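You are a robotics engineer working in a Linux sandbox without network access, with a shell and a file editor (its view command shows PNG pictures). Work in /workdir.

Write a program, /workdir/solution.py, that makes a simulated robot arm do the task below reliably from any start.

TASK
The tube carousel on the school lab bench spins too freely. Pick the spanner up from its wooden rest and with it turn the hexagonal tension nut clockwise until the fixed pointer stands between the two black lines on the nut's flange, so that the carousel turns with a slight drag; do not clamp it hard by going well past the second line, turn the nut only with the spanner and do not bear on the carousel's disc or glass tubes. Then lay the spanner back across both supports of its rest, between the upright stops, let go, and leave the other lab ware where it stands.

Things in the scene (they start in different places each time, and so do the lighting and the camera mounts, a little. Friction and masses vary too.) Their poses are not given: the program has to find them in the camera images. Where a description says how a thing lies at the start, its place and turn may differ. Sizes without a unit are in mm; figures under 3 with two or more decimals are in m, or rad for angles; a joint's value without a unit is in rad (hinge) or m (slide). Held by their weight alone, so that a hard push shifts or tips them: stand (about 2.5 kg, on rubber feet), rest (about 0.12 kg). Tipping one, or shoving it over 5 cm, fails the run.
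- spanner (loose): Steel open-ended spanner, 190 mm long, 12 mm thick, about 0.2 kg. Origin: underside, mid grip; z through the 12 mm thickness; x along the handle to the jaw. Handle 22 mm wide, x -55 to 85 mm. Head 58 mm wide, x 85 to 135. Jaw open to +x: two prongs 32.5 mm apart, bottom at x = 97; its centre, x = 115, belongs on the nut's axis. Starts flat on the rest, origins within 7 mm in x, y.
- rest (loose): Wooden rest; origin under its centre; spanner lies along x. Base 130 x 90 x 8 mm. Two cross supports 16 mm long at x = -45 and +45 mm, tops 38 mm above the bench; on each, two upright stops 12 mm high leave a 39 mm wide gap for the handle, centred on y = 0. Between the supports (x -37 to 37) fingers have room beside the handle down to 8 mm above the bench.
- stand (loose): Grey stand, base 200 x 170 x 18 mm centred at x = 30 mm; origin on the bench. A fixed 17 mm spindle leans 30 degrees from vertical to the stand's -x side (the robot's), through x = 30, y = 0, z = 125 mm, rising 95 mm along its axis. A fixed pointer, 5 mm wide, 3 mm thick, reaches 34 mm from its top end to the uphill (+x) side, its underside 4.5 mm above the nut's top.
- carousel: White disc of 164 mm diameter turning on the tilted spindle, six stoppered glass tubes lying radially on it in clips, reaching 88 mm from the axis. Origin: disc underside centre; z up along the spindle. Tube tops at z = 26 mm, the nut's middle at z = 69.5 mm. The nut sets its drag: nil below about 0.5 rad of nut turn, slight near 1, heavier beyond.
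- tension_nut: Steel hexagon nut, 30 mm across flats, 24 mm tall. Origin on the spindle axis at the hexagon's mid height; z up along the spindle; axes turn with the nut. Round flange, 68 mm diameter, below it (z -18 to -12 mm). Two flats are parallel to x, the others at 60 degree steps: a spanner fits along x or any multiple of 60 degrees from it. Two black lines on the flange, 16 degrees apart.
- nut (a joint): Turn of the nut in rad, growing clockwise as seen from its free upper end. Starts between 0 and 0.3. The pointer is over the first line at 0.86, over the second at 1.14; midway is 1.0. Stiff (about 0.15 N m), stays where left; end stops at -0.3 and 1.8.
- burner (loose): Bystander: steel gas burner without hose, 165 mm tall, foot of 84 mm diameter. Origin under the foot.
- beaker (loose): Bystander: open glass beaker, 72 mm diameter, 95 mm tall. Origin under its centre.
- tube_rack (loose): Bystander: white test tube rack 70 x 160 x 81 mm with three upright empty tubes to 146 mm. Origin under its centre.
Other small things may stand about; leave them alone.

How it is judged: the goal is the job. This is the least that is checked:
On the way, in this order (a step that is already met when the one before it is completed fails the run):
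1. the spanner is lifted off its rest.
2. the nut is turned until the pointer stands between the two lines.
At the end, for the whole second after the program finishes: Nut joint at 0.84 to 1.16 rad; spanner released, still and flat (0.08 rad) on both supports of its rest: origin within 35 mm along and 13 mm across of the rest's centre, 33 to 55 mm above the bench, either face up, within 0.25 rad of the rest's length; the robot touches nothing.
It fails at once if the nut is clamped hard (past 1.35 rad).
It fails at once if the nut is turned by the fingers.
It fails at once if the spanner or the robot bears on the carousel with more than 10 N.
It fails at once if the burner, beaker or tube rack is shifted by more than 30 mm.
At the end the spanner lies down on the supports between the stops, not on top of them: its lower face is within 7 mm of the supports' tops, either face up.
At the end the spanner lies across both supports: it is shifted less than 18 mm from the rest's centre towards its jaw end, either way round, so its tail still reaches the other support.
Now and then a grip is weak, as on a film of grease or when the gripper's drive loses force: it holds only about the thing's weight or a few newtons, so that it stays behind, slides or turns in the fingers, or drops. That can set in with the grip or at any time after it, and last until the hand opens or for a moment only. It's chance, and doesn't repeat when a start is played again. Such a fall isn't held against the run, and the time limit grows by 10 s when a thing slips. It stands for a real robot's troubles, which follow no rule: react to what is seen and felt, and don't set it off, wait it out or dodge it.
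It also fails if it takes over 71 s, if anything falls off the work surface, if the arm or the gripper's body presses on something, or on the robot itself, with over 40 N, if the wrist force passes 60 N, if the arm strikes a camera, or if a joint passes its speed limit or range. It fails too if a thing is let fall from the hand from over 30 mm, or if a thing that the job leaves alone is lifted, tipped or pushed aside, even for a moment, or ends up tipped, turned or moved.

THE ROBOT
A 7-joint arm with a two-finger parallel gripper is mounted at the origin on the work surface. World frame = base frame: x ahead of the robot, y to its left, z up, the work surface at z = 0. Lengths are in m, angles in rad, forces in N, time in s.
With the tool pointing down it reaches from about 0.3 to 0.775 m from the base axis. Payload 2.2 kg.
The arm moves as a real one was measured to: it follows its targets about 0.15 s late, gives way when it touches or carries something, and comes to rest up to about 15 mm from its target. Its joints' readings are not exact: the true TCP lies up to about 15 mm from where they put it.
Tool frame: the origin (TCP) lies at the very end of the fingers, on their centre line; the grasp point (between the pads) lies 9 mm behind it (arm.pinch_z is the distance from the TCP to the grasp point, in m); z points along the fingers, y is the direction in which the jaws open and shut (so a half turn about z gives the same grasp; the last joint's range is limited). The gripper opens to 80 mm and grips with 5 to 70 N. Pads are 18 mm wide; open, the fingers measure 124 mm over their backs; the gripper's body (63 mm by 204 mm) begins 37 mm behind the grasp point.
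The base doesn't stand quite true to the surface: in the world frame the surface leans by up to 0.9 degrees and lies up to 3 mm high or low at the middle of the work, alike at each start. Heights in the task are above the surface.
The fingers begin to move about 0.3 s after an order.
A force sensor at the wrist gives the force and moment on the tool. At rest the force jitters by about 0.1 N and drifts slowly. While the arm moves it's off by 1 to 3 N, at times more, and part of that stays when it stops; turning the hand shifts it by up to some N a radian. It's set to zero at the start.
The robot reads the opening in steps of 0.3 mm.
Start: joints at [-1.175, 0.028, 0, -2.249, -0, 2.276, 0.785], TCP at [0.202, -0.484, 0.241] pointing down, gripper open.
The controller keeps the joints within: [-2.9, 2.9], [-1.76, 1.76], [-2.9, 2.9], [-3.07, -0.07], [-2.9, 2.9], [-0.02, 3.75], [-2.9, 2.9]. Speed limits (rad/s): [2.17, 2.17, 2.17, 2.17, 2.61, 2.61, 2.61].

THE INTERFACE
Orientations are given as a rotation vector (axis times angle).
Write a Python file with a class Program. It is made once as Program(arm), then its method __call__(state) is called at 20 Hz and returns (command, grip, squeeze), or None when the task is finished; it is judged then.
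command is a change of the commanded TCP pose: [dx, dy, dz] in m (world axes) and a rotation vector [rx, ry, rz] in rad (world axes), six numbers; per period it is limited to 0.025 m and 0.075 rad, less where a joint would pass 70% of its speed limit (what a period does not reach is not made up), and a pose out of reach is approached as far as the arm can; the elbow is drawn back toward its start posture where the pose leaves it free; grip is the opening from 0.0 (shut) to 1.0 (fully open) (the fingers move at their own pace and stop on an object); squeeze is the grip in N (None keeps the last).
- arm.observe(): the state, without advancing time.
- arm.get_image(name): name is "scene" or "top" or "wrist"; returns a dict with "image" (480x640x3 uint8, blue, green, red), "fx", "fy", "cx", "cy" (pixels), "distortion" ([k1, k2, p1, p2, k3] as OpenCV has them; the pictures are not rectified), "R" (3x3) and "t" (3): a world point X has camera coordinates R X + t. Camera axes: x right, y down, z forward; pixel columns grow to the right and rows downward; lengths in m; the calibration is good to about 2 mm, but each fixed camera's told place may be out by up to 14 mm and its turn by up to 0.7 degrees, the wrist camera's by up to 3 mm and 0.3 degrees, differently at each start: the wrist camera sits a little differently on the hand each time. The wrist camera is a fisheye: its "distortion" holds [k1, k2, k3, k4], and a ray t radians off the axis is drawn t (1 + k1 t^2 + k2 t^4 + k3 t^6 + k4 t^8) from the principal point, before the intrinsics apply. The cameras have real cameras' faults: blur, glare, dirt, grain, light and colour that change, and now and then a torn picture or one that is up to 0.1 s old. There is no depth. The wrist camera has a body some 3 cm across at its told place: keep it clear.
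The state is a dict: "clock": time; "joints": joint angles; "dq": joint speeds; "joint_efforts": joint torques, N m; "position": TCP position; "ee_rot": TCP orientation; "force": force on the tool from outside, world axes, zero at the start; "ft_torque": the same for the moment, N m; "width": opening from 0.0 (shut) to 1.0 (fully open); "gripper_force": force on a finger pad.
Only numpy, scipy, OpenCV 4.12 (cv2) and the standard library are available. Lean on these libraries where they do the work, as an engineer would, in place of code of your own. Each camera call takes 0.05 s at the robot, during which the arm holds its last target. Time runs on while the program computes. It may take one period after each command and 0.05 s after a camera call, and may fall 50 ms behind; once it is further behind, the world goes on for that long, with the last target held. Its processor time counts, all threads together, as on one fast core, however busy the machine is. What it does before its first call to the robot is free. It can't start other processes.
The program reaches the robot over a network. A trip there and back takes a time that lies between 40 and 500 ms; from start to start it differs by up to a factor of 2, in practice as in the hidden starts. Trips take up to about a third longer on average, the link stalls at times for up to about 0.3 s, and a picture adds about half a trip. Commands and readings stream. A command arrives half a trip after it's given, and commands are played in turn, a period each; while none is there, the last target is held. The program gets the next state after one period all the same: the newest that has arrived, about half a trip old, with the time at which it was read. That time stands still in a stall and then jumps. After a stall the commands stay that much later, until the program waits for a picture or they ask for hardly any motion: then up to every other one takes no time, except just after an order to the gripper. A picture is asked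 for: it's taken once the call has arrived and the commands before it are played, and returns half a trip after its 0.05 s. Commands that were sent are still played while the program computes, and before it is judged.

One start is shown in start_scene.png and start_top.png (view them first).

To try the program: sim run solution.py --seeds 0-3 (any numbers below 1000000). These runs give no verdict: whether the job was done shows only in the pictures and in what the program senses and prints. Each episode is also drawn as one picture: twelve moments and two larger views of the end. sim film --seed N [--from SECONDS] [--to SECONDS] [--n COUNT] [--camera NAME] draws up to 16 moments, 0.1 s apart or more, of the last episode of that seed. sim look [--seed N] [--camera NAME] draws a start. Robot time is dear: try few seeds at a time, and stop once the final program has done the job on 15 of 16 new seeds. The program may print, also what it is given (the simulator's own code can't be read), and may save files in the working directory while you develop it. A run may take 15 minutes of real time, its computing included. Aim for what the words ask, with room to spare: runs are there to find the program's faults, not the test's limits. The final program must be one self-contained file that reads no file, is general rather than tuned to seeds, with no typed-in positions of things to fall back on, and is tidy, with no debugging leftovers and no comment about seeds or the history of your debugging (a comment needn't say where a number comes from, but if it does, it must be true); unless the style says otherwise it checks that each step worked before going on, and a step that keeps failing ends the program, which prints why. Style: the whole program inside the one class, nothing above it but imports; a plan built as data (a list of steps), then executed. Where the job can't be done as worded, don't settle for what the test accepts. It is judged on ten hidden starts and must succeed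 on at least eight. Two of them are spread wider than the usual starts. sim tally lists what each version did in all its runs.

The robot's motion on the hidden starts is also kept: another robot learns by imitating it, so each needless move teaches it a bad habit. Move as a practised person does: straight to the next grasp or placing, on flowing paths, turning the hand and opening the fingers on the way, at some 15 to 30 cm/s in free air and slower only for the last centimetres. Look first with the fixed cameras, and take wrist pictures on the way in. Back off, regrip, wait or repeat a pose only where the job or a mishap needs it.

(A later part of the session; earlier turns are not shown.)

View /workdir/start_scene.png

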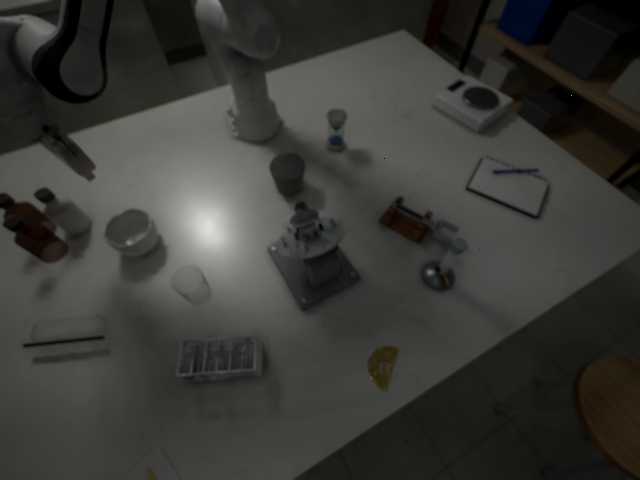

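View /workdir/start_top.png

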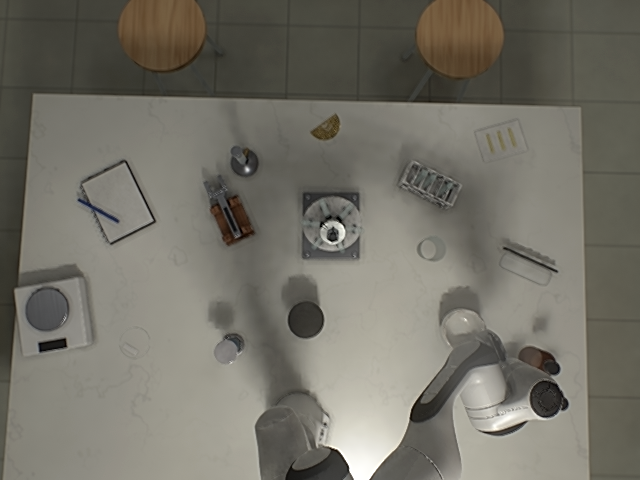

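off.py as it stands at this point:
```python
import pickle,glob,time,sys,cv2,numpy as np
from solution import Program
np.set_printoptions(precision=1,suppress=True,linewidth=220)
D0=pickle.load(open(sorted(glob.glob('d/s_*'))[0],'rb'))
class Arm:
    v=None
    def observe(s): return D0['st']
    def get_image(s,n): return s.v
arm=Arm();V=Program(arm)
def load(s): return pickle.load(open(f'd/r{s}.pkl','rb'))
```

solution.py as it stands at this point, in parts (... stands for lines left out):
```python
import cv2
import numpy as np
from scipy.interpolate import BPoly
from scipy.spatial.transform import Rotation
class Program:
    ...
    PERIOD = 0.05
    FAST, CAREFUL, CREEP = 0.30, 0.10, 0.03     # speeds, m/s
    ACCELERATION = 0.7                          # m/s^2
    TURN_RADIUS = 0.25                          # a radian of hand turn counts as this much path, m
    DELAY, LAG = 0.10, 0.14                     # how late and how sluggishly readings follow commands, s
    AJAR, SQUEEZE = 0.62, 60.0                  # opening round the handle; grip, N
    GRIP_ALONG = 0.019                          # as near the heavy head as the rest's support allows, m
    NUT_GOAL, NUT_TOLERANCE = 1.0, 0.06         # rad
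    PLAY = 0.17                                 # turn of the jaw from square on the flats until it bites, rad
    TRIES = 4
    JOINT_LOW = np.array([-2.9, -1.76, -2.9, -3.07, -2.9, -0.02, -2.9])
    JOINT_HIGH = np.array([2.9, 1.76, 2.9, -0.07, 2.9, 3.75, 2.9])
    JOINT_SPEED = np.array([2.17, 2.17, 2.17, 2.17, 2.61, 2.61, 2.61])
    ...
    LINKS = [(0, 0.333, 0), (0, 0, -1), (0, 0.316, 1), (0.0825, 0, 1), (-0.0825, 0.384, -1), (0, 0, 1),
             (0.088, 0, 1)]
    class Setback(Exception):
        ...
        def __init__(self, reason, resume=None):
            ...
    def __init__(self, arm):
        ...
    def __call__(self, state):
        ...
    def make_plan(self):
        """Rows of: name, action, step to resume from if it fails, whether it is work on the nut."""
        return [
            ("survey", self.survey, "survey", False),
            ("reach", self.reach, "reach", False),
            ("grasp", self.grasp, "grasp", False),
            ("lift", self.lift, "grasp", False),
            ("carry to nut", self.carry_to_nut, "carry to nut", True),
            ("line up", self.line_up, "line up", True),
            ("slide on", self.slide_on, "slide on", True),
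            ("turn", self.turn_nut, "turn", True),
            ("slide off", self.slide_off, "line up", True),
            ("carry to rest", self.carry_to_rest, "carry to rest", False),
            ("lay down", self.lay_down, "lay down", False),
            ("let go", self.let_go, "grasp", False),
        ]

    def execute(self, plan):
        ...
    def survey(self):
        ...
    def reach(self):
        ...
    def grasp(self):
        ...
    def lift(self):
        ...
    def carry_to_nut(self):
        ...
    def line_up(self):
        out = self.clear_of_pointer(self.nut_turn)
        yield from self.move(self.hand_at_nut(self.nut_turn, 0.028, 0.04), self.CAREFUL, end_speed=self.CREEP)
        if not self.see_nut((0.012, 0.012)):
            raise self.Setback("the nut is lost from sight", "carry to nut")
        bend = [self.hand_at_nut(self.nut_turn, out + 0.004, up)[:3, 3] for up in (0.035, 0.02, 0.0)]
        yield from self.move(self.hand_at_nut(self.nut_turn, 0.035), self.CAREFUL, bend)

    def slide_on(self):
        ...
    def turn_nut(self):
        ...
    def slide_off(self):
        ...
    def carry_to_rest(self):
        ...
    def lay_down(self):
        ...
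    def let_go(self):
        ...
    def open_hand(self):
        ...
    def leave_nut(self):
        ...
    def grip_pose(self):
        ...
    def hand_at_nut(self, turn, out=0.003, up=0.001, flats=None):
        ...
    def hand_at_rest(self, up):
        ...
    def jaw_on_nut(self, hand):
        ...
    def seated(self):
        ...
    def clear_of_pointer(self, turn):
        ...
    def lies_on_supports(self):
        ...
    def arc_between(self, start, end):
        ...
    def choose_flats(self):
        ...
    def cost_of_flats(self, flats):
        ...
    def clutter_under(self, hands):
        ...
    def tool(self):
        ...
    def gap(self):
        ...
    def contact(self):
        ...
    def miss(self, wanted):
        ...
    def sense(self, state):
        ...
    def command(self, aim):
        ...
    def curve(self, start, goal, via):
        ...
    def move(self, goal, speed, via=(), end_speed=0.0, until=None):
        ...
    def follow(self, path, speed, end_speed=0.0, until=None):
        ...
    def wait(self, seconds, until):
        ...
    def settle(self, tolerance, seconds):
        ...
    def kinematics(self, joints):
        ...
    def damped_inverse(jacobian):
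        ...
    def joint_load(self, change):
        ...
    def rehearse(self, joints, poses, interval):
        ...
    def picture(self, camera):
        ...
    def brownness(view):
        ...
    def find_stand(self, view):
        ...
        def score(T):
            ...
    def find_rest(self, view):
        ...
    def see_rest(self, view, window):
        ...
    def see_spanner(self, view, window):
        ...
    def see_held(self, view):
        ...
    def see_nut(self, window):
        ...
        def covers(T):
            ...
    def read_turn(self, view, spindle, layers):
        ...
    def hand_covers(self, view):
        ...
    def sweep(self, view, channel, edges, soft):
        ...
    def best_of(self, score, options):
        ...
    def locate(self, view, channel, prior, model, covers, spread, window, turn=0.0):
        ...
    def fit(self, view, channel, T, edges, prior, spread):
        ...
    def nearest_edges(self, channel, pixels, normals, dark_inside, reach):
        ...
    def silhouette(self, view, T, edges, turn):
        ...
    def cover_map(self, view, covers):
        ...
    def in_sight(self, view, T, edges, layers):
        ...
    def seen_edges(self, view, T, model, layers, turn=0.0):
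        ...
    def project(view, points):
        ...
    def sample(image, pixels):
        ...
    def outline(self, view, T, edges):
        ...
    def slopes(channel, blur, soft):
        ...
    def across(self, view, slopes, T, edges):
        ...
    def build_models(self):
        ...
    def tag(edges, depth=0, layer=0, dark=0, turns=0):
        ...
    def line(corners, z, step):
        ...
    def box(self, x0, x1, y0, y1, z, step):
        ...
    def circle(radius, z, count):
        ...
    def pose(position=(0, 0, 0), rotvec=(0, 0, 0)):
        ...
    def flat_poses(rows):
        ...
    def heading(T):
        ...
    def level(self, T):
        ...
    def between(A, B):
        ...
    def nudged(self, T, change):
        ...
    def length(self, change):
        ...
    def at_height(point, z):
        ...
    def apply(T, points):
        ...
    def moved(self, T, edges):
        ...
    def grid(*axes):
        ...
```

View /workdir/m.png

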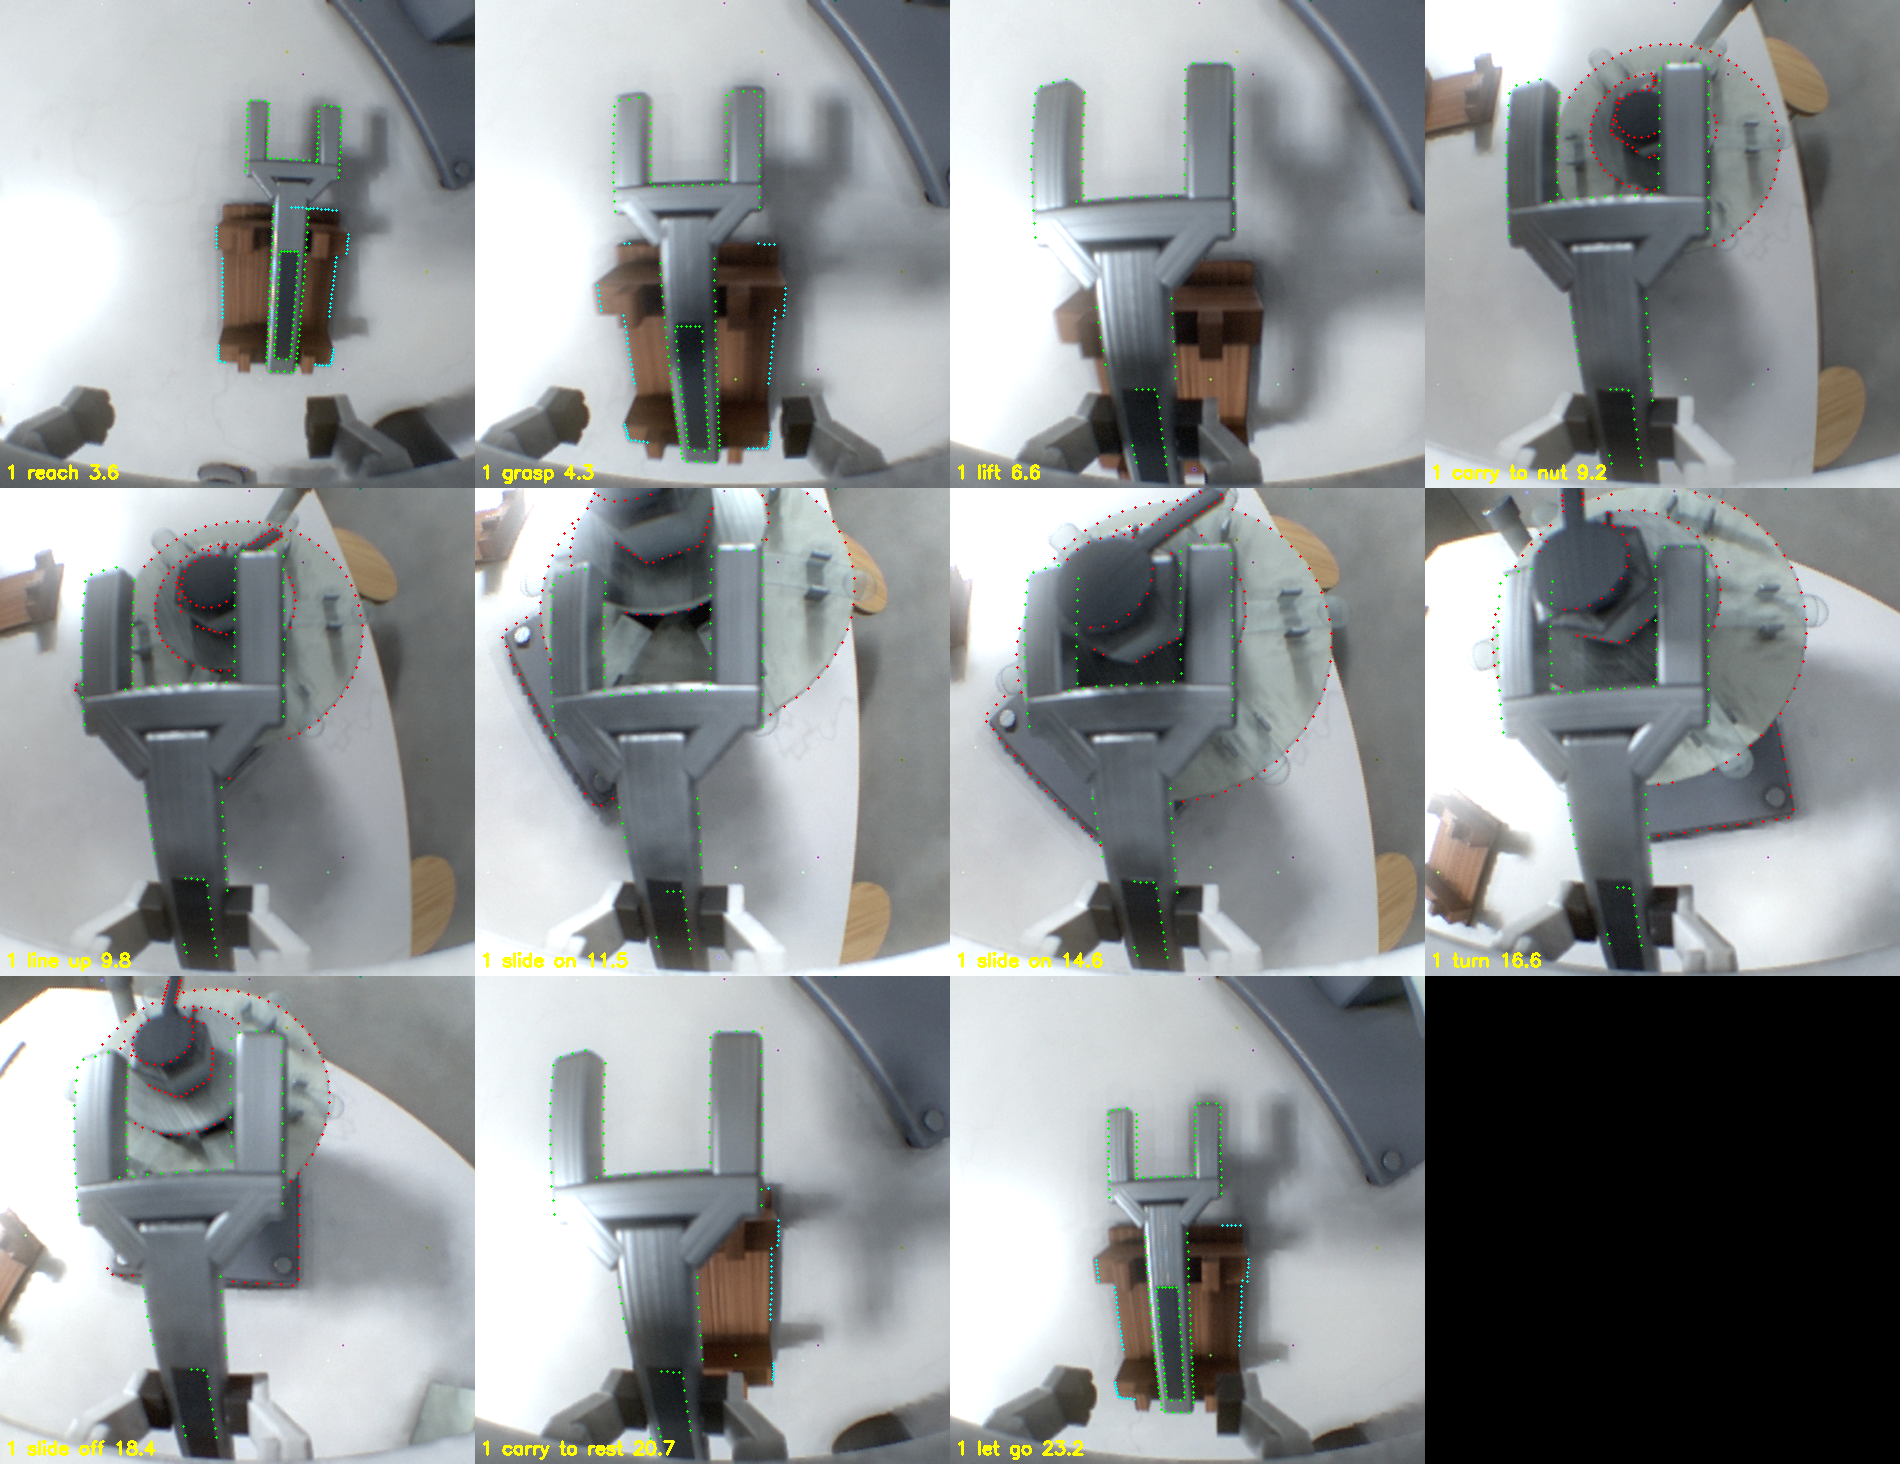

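```bash
cd /workdir; cat > ident.py <<'E'
from off import *
from scipy.optimize import least_squares
from scipy.signal import savgol_filter
np.set_printoptions(precision=3)
S=[]
for f,n in zip(sorted(glob.glob('d/m_*')),(600,600,240,180)):
    L=pickle.load(open(f,'rb'))['log'][:n];S.append(([l[0] for l in L[:-1]],[l[1] for l in L[1:]],[0]*(len(L)-1),[1]*(len(L)-1)))
for s in sys.argv[1:]:
    L=load(s)['L'];S.append(([l['st'] for l in L],[l['sent'] if 'sent' in l else V.nudged(V.pose(l['give'])@l['aim'],l['trim']) for l in L],[l['j'] is not None for l in L],[l['step'] in('reach','grasp','carry to nut','line up','carry to rest') for l in L]))
R=[]
for st,se,h,ok in S:
    t=np.array([x['clock'] for x in st]);q=np.array([x['joints'] for x in st]);dq=np.array([x['dq'] for x in st])
    ddq=np.gradient(dq,.05,axis=0);dt=np.diff(t,prepend=-1);gap=dt[(dt>.12)&(dt<.4)];trip=(np.median(gap)-.1)/1.5;print('trip',trip)
    z=np.zeros(7);rows=[]
    for i in range(6,len(t)-2):
        z=np.clip(z+(q[i]-q[i-1])/.002,-1,1)
        if not ok[i] or abs(dt[i-4:i+2]-.05).max()>.02: continue
        T,J=V.kinematics(q[i]);rows.append((J,dq[i],ddq[i],z,[V.between(T,se[i-k]) for k in range(6)],h[i],T[:3,2],trip,len(R)))
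    R.append(rows)
J,dq,ddq,z,E,h,az,trip,run=[np.array(x) for x in zip(*sum(R,[]))];JT=J.transpose(0,2,1)
Jw=J[:,:3]+np.cross(J[:,3:],(-.15*az)[:,:,None],axis=1)
def res(p,show=0):
    kq=np.exp(p[:7])*[40,30,50,25,35,25,10];kd=np.exp(p[7:14])*[4,6,5,5,3,2,1];kx=np.repeat(np.exp(p[14:16])*[750,15],3);kxd=np.repeat(np.exp(p[16:18])*[37,2],3)
    fc=p[18:25];arm_=p[25:32];m=p[32];b=p[33:40];d=(p[40]+p[41]*trip)/.05
    if show: print('kq',kq,'\nkd',kd,'\nkx',kx,kxd,'\nfc',fc,'\nI',arm_,m,'\nb',b,'\nd',p[40:])
    K=JT@(kx[:,None]*J)+np.diag(kq);D=JT@(kxd[:,None]*J)+np.diag(kd);M=m*Jw.transpose(0,2,1)@Jw+np.diag(arm_)
    tau=(D@dq[...,None]+M@ddq[...,None])[...,0]+fc*z+b+J[:,2]*(1.96*h+p[42])[:,None]
    e=(J@np.linalg.solve(K,tau[...,None]))[...,0]
    w=np.clip(1-abs(np.arange(6)-d[:,None]),0,1)
    return ((E*w[...,None]).sum(1)-e)*[1000,1000,1000,100,100,100]
p0=np.r_[np.zeros(18),[.5]*7,[.2]*7,3,np.zeros(7),.02,1,0]
o=least_squares(lambda p:np.r_[res(p).ravel(),p[:18]*5],p0,loss='soft_l1',max_nfev=40);r=res(o.x,1)
for k in range(len(R)): print(k,r[run==k].mean(0),r[run==k].std(0))
E
OMP_NUM_THREADS=4 python3 ident.py 0 1 2
```

```text
trip 0.07779999999999992
trip 0.08893333333333307
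trip 0.08333333333333369
trip 0.07219999999999965
trip 0.08333333333333309
trip 0.06943333333333292
trip 0.08886666666666655
kq [41.25  30.014 51.586 25.006 35.303 25.012 10.037] 
kd [3.693 5.645 4.605 4.86  2.826 1.964 0.948] 
kx [222396.907 222396.907 222396.907   4254.692   4254.692   4254.692] [34.22  34.22  34.22   1.926  1.926  1.926] 
fc [-0.482 -1.355 -0.737 -0.791 -0.594 -0.266 -0.631] 
I [-0.502 -0.507 -0.087  0.381  0.026 -0.066  0.123] -0.037057303090383395 
b [-0.732 -0.182 -0.525  0.566  0.124  0.196  0.218] 
d [ 7.048  8.549 -1.196]
0 [ 0.     0.002 -0.004 -0.011 -0.006  0.002] [0.032 0.031 0.05  0.035 0.035 0.025]
1 [ 0.004 -0.003  0.001 -0.002  0.013  0.011] [0.018 0.018 0.017 0.021 0.023 0.02 ]
2 [-0.008  0.001  0.008 -0.011  0.008 -0.01 ] [0.031 0.039 0.042 0.073 0.044 0.043]
3 [-0.005 -0.006 -0.003 -0.011 -0.005 -0.008] [0.02  0.025 0.027 0.03  0.012 0.01 ]
4 [-0.018 -0.013  0.    -0.001 -0.012 -0.014] [0.021 0.039 0.029 0.026 0.021 0.047]
5 [-0.017 -0.007  0.001 -0.005 -0.011 -0.015] [0.022 0.036 0.038 0.038 0.038 0.034]
6 [-0.021 -0.014  0.001 -0.002 -0.017 -0.006] [0.024 0.032 0.026 0.03  0.023 0.052]
```

```bash
cd /workdir; sed -i 's/d=(p\[40\]+p\[41\]\*trip)\/.05/d=np.clip((p[40]+trip)\/.05,0,5)/' ident.py; OMP_NUM_THREADS=4 python3 ident.py 0 1 2
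```

```text
trip 0.07779999999999992
trip 0.08893333333333307
trip 0.08333333333333369
trip 0.07219999999999965
trip 0.08333333333333309
trip 0.06943333333333292
trip 0.08886666666666655
kq [ 77.213  70.329 221.267  97.022  88.521  66.017   1.172] 
kd [ 4.709  9.021 12.706 18.464  7.363  6.638  0.08 ] 
kx [664.931 664.931 664.931   1.832   1.832   1.832] [1.44  1.44  1.44  0.185 0.185 0.185] 
fc [0.559 0.762 1.38  1.022 1.354 1.5   0.047] 
I [-0.025  0.85  -0.399  0.627 -0.222  0.157 -0.005] 2.9097820733265825 
b [ 0.726  0.516 -1.267 -0.574  0.316 -0.459  0.012] 
d [0.884 1.    1.93 ]
0 [ 0.438  0.128  0.101  0.005 -0.053  0.099] [1.828 1.537 1.302 0.973 0.819 0.829]
1 [ 0.479  1.27  -0.17   0.219 -0.152 -0.101] [2.242 3.469 1.498 1.261 0.665 1.704]
2 [-0.247 -2.999 -0.547 -0.248 -0.283  0.937] [1.876 7.28  1.608 1.057 0.577 1.666]
3 [-0.469 -0.598 -0.356  0.028 -0.106 -0.012] [1.952 1.439 2.963 0.633 0.728 1.223]
4 [ 0.132  3.496 -0.888 -0.034 -0.133 -0.119] [2.473 5.615 3.972 0.876 0.967 1.988]
5 [-1.445 -1.183  0.195 -0.162 -0.043 -0.736] [2.091 3.492 2.967 0.695 0.863 1.137]
6 [-0.97   4.003 -2.727  0.463 -0.009 -2.207] [ 2.224 10.24   8.34   1.667  1.021  5.335]
```

```bash
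cd /workdir; python3 - <<'E'
s=open('ident.py').read()
s=s[:s.index('o=least_squares')]+'''
for d in (0,.03,.06,.09,.12):
    def f(p):
        p=p.copy();p[40]=d;return np.r_[res(p).ravel(),np.repeat(p[:18],8)*2]
    o=least_squares(f,p0,loss='cauchy',max_nfev=25);o.x[40]=d;print('=====',d,o.cost);r=res(o.x,1);print(np.median(abs(r),0))
'''
open('ident.py','w').write(s)
E
OMP_NUM_THREADS=4 python3 ident.py 1
```

```text
trip 0.07779999999999992
trip 0.08893333333333307
trip 0.08333333333333369
trip 0.07219999999999965
trip 0.06943333333333292
===== 0 4546.7585287305565
kq [133.051  36.594  70.462  45.87  119.853  41.121   6.48 ] 
kd [31.384 10.36  17.947 18.378 28.152  9.247  1.405] 
kx [336.992 336.992 336.992   6.006   6.006   6.006] [42.156 42.156 42.156  1.67   1.67   1.67 ] 
fc [0.589 0.414 0.305 0.371 1.502 1.027 0.205] 
I [2.186 1.352 0.965 1.383 1.986 0.781 0.207] 4.604141417000057 
b [ 0.886  0.209 -0.182 -0.205  0.017 -0.184  0.057] 
d [  0.    582.757   0.687]
[1.647 1.575 1.4   0.566 0.473 0.538]
===== 0.03 4139.958245641641
kq [137.388  46.144 103.006  65.187 137.714  48.561   5.705] 
kd [27.959 11.876 21.954 23.219 28.407  9.838  1.107] 
kx [416.567 416.567 416.567   7.125   7.125   7.125] [42.019 42.019 42.019  1.683  1.683  1.683] 
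fc [0.647 0.495 0.484 0.513 1.91  1.201 0.208] 
I [1.615 1.468 1.005 1.582 1.614 0.712 0.154] 4.452871394709472 
b [ 0.901  0.34  -0.357 -0.248  0.046 -0.231  0.055] 
d [     0.03  -17522.212      1.01 ]
[1.494 1.448 1.257 0.516 0.466 0.49 ]
===== 0.06 3782.456455222261
kq [153.596  63.14  148.338  88.272 155.868  59.043   5.959] 
kd [26.676 14.432 26.291 28.215 27.693 10.502  1.005] 
kx [520.328 520.328 520.328   8.566   8.566   8.566] [38.862 38.862 38.862  1.73   1.73   1.73 ] 
fc [0.677 0.648 0.718 0.697 2.327 1.45  0.236] 
I [1.268 1.698 1.005 1.721 1.176 0.656 0.121] 4.523253957144986 
b [ 1.141  0.48  -0.657 -0.297  0.105 -0.302  0.059] 
d [      0.06  -223529.249       1.422]
[1.36  1.259 1.139 0.48  0.452 0.444]
===== 0.09 3483.9884774635934
kq [135.997  58.313 100.358  88.896  91.483  52.064   6.468] 
kd [19.819 11.703 14.643 25.102 13.588  8.047  0.892] 
kx [505.793 505.793 505.793   8.336   8.336   8.336] [28.227 28.227 28.227  1.455  1.455  1.455] 
fc [0.635 0.597 0.549 0.727 1.454 1.308 0.253] 
I [0.64  1.374 0.338 1.344 0.421 0.422 0.076] 3.743320125291723 
b [ 1.134  0.433 -0.504 -0.211  0.155 -0.273  0.058] 
d [      0.09  -674441.98        1.316]
[1.316 1.14  1.007 0.467 0.44  0.378]
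===== 0.12 3263.553479342835
kq [116.693  52.983  68.919  85.15   59.314  46.556   6.589] 
kd [14.194  9.303  8.313 21.108  7.096  6.106  0.706] 
kx [476.122 476.122 476.122   7.185   7.185   7.185] [15.485 15.485 15.485  1.061  1.061  1.061] 
fc [0.641 0.503 0.403 0.729 0.975 1.163 0.246] 
I [0.222 1.044 0.055 0.945 0.097 0.226 0.03 ] 2.761172079788033 
b [ 1.002  0.385 -0.36  -0.132  0.166 -0.247  0.05 ] 
d [    0.12 -4368.01     1.16]
[1.228 1.055 0.9   0.447 0.428 0.373]
```

```bash
cd /workdir; python3 - <<'E'
s=open('ident.py').read()
s=s[:s.index('Jw=')].replace('range(6,len','range(14,len').replace('range(6)]','range(14)]').replace('dt[i-4:i+2]','dt[i-10:i+1]')+'''
from scipy.signal import lfilter
sc=np.array([1000]*3+[100]*3)
for kxs in (0,.5,1):
  K=JT@((kxs*np.repeat([750,15],3))[:,None]*J)+np.diag([40,30,50,25,35,25,10]);C=J@np.linalg.inv(K)
  for mode in ('fir','fir+fr','fir+fr+visc'):
    dE=(E[:,1:]-E[:,:1]).transpose(0,2,1)
    A=[-dE*np.repeat([1,0],3)[:,None],-dE*np.repeat([0,1],3)[:,None]]
    if 'fr' in mode: A+=[C*z[:,None],C,(C@J[:,2,:,None])*h[:,None,None]]
    if 'visc' in mode: A+=[J*dq[:,None]]
    A=(np.concatenate(A,2)*sc[:,None]);y=(E[:,0]*sc).ravel();A=A.reshape(len(y),-1);w=np.ones(len(y))
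    for _ in range(15):
        x=np.linalg.lstsq(A*w[:,None],y*w,rcond=None)[0];r=y-A@x;w=1/np.sqrt(1+r**2)
    print(kxs,mode,np.median(abs(r.reshape(-1,6)),0))
    if kxs==.5: print(' step',np.cumsum(x[:13])+1-x[:13].sum(),'\\n step',np.cumsum(x[13:26])+1-x[13:26].sum(),'\\n fc',x[26:33],'b',x[33:41],'v',x[41:])
'''
open('ident2.py','w').write(s)
E
python3 ident2.py 1
```

```text
trip 0.07779999999999992
trip 0.08893333333333307
trip 0.08333333333333369
trip 0.07219999999999965
trip 0.06943333333333292
0 fir [3.815 2.22  1.051 0.863 1.141 1.116]
0 fir+fr [2.679 1.73  1.336 0.592 0.794 0.425]
0 fir+fr+visc [1.915 1.203 1.436 0.726 0.835 0.381]
0.5 fir [3.815 2.22  1.051 0.863 1.141 1.116]
 step [ 2.034 -1.554  0.542  0.297 -0.028  0.341  1.136  1.059  1.402  0.617  1.606  0.67   1.   ] 
 step [ 1.376 -0.213 -0.434 -0.256  1.111  0.234  1.517  0.358 -0.113  3.728 -1.785  1.293  1.   ] 
 fc [] b [] v []
0.5 fir+fr [2.254 1.648 1.082 0.492 0.583 0.448]
 step [ 0.498  1.047 -0.658 -0.659  1.041 -0.177  1.35   1.774  0.327  2.076 -0.212  1.72   1.   ] 
 step [ 0.411 -0.38   0.351 -0.588  0.93   0.61   1.261 -0.034  1.671  0.224  1.787  0.439  1.   ] 
 fc [0.012 0.485 0.029 0.655 0.611 0.786 0.355] b [ 0.613 -0.089 -0.475  0.157  0.075 -0.039  0.09   1.639] v []
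0.5 fir+fr+visc [1.673 1.262 1.344 0.547 0.633 0.41 ]
 step [-0.395  2.292 -2.067  1.554 -1.822  1.537  1.023  0.814  1.31   0.813  1.953  0.532  1.   ] 
 step [ 0.798 -0.49   0.087 -0.349  0.967  0.035  1.966 -0.331  1.262  0.938  1.151  0.648  1.   ] 
 fc [0.332 0.476 0.196 0.589 0.641 0.602 0.338] b [ 0.408 -0.14  -0.333  0.203  0.05  -0.09   0.065  1.906] v [-0.028  0.006 -0.023  0.014 -0.016  0.039 -0.012]
1 fir [3.815 2.22  1.051 0.863 1.141 1.116]
1 fir+fr [2.398 1.736 1.019 0.481 0.556 0.45 ]
1 fir+fr+visc [1.766 1.292 1.285 0.538 0.607 0.384]
```

```bash
cd /workdir; python3 - <<'E'
s=open('ident.py').read()
s=s[:s.index('R=[]\nfor st')]+'''
sc=np.array([1000]*3+[100]*3);pre=[]
for st,se,h,ok in S:
    t=np.array([x['clock'] for x in st]);tc=t.copy();dt=np.diff(t);tc[:-1]=np.where(dt>.12,t[1:]-.05,t[:-1])
    TJ=[V.kinematics(x['joints']) for x in st];J=np.array([j for _,j in TJ])
    dx=np.array([V.between(a,b) for a,b in zip([se[0]]+se[:-1],se)]);X=np.cumsum(dx,0)
    Q=np.cumsum([V.damped_inverse(j)@d for j,d in zip(J,dx)],0)
    e=np.array([V.between(T,c) for (T,_),c in zip(TJ,se)]);pre.append((t,tc,J,X,Q,e,np.array(h),np.array(ok,bool)))
from scipy.ndimage import gaussian_filter1d as gf
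def trial(d,sg,kxs,zs,mode,show=0):
    As=[];Y=[]
    for t,tc,J,X,Q,e,h,ok in pre:
        g=np.arange(0,t[-1],.01);idx=np.searchsorted(tc,g,'right').clip(1)-1;at=np.round((t-d)/.01).astype(int).clip(0,len(g)-1)
        z=np.zeros_like(Q)
        for i in range(1,len(Q)): z[i]=np.clip(z[i-1]+(Q[i]-Q[i-1])/zs,-1,1)
        Xe=gf(X[idx],sg*100,axis=0)[at];Qs=gf(Q[idx],7,axis=0);v=np.gradient(Qs,.01,axis=0);a=np.gradient(v,.01,axis=0)[at];v=v[at]
        z=gf(z[idx],5,axis=0)[at];JT=J.transpose(0,2,1)
        C=J@np.linalg.inv(JT@((kxs*np.repeat([750,15],3))[:,None]*J)+np.diag([40,30,50,25,35,25,10]))
        A=[C,(C@J[:,2,:,None])*h[:,None,None]]
        if 'f' in mode:A+=[C*z[:,None]]
        if 'm' in mode:A+=[C@JT[:,:,:3]@J[:,:3]@a[...,None]]
        if 'v' in mode:A+=[C*v[:,None]]
        As.append((np.concatenate(A,2)*sc[:,None])[ok]);Y.append(((e+Xe-X)*sc)[ok])
    y=np.concatenate(Y).ravel();A=np.concatenate(As).reshape(len(y),-1);w=np.ones(len(y))
    for _ in range(10):
        x=np.linalg.lstsq(A*w[:,None],y*w,rcond=None)[0];r=y-A@x;w=1/np.sqrt(1+r**2/4)
    print(d,sg,kxs,zs,mode,np.median(abs(r.reshape(-1,6)),0),'%.3f'%np.log1p(r*r).mean(),x if show else '')
for m in ('','f','fm','fmv'): trial(.2,.05,.5,.01,m,1)
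for d in (.14,.17,.23): trial(d,.05,.5,.01,'fmv')
for k in (.25,.75,1): trial(.2,.05,k,.01,'fmv')
for z in (.003,.02): trial(.2,.05,.5,z,'fmv')
'''
open('ident3.py','w').write(s)
E
python3 ident3.py 1
```

```text
0.2 0.05 0.5 0.01  [3.085 2.805 2.037 0.888 1.294 1.608] 1.758 [ 0.854  0.028 -0.527  0.51   0.151  0.197 -0.024  0.659]
0.2 0.05 0.5 0.01 f [2.092 2.223 2.095 0.666 0.649 1.363] 1.432 [ 0.052 -0.297  0.479  0.221  0.26  -0.146 -0.187  0.561  0.788  0.913  1.014  0.785  0.961  1.058  0.501]
0.2 0.05 0.5 0.01 fm [2.157 2.176 2.051 0.671 0.646 1.393] 1.425 [ 0.011 -0.3    0.483  0.215  0.253 -0.16  -0.188  0.954  0.798  0.935  1.057  0.81   0.959  1.076  0.508  2.31 ]
0.2 0.05 0.5 0.01 fmv [1.279 1.469 1.24  0.665 0.726 1.129] 1.000 [ 0.393  0.105 -0.046  0.428  0.238 -0.164 -0.131  1.318  0.025 -0.061  0.231  0.56   0.428  0.763  0.271  1.581  7.693  6.463  7.929  6.059  5.206  2.727  1.343]
0.14 0.05 0.5 0.01 fmv [1.785 1.618 1.622 0.921 0.872 1.227] 1.290 
0.17 0.05 0.5 0.01 fmv [1.593 1.569 1.428 0.796 0.793 1.16 ] 1.137 
0.23 0.05 0.5 0.01 fmv [1.206 1.31  1.138 0.587 0.615 1.047] 0.924 
0.2 0.05 0.25 0.01 fmv [1.231 1.356 1.208 0.611 0.622 1.062] 0.949 
0.2 0.05 0.75 0.01 fmv [1.373 1.499 1.31  0.781 0.767 1.151] 1.058 
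0.2 0.05 1 0.01 fmv [1.43  1.567 1.375 0.842 0.816 1.155] 1.107 
0.2 0.05 0.5 0.003 fmv [1.34  1.47  1.222 0.69  0.801 1.19 ] 1.035 
0.2 0.05 0.5 0.02 fmv [1.47  1.392 1.28  0.626 0.545 1.064] 0.987
```

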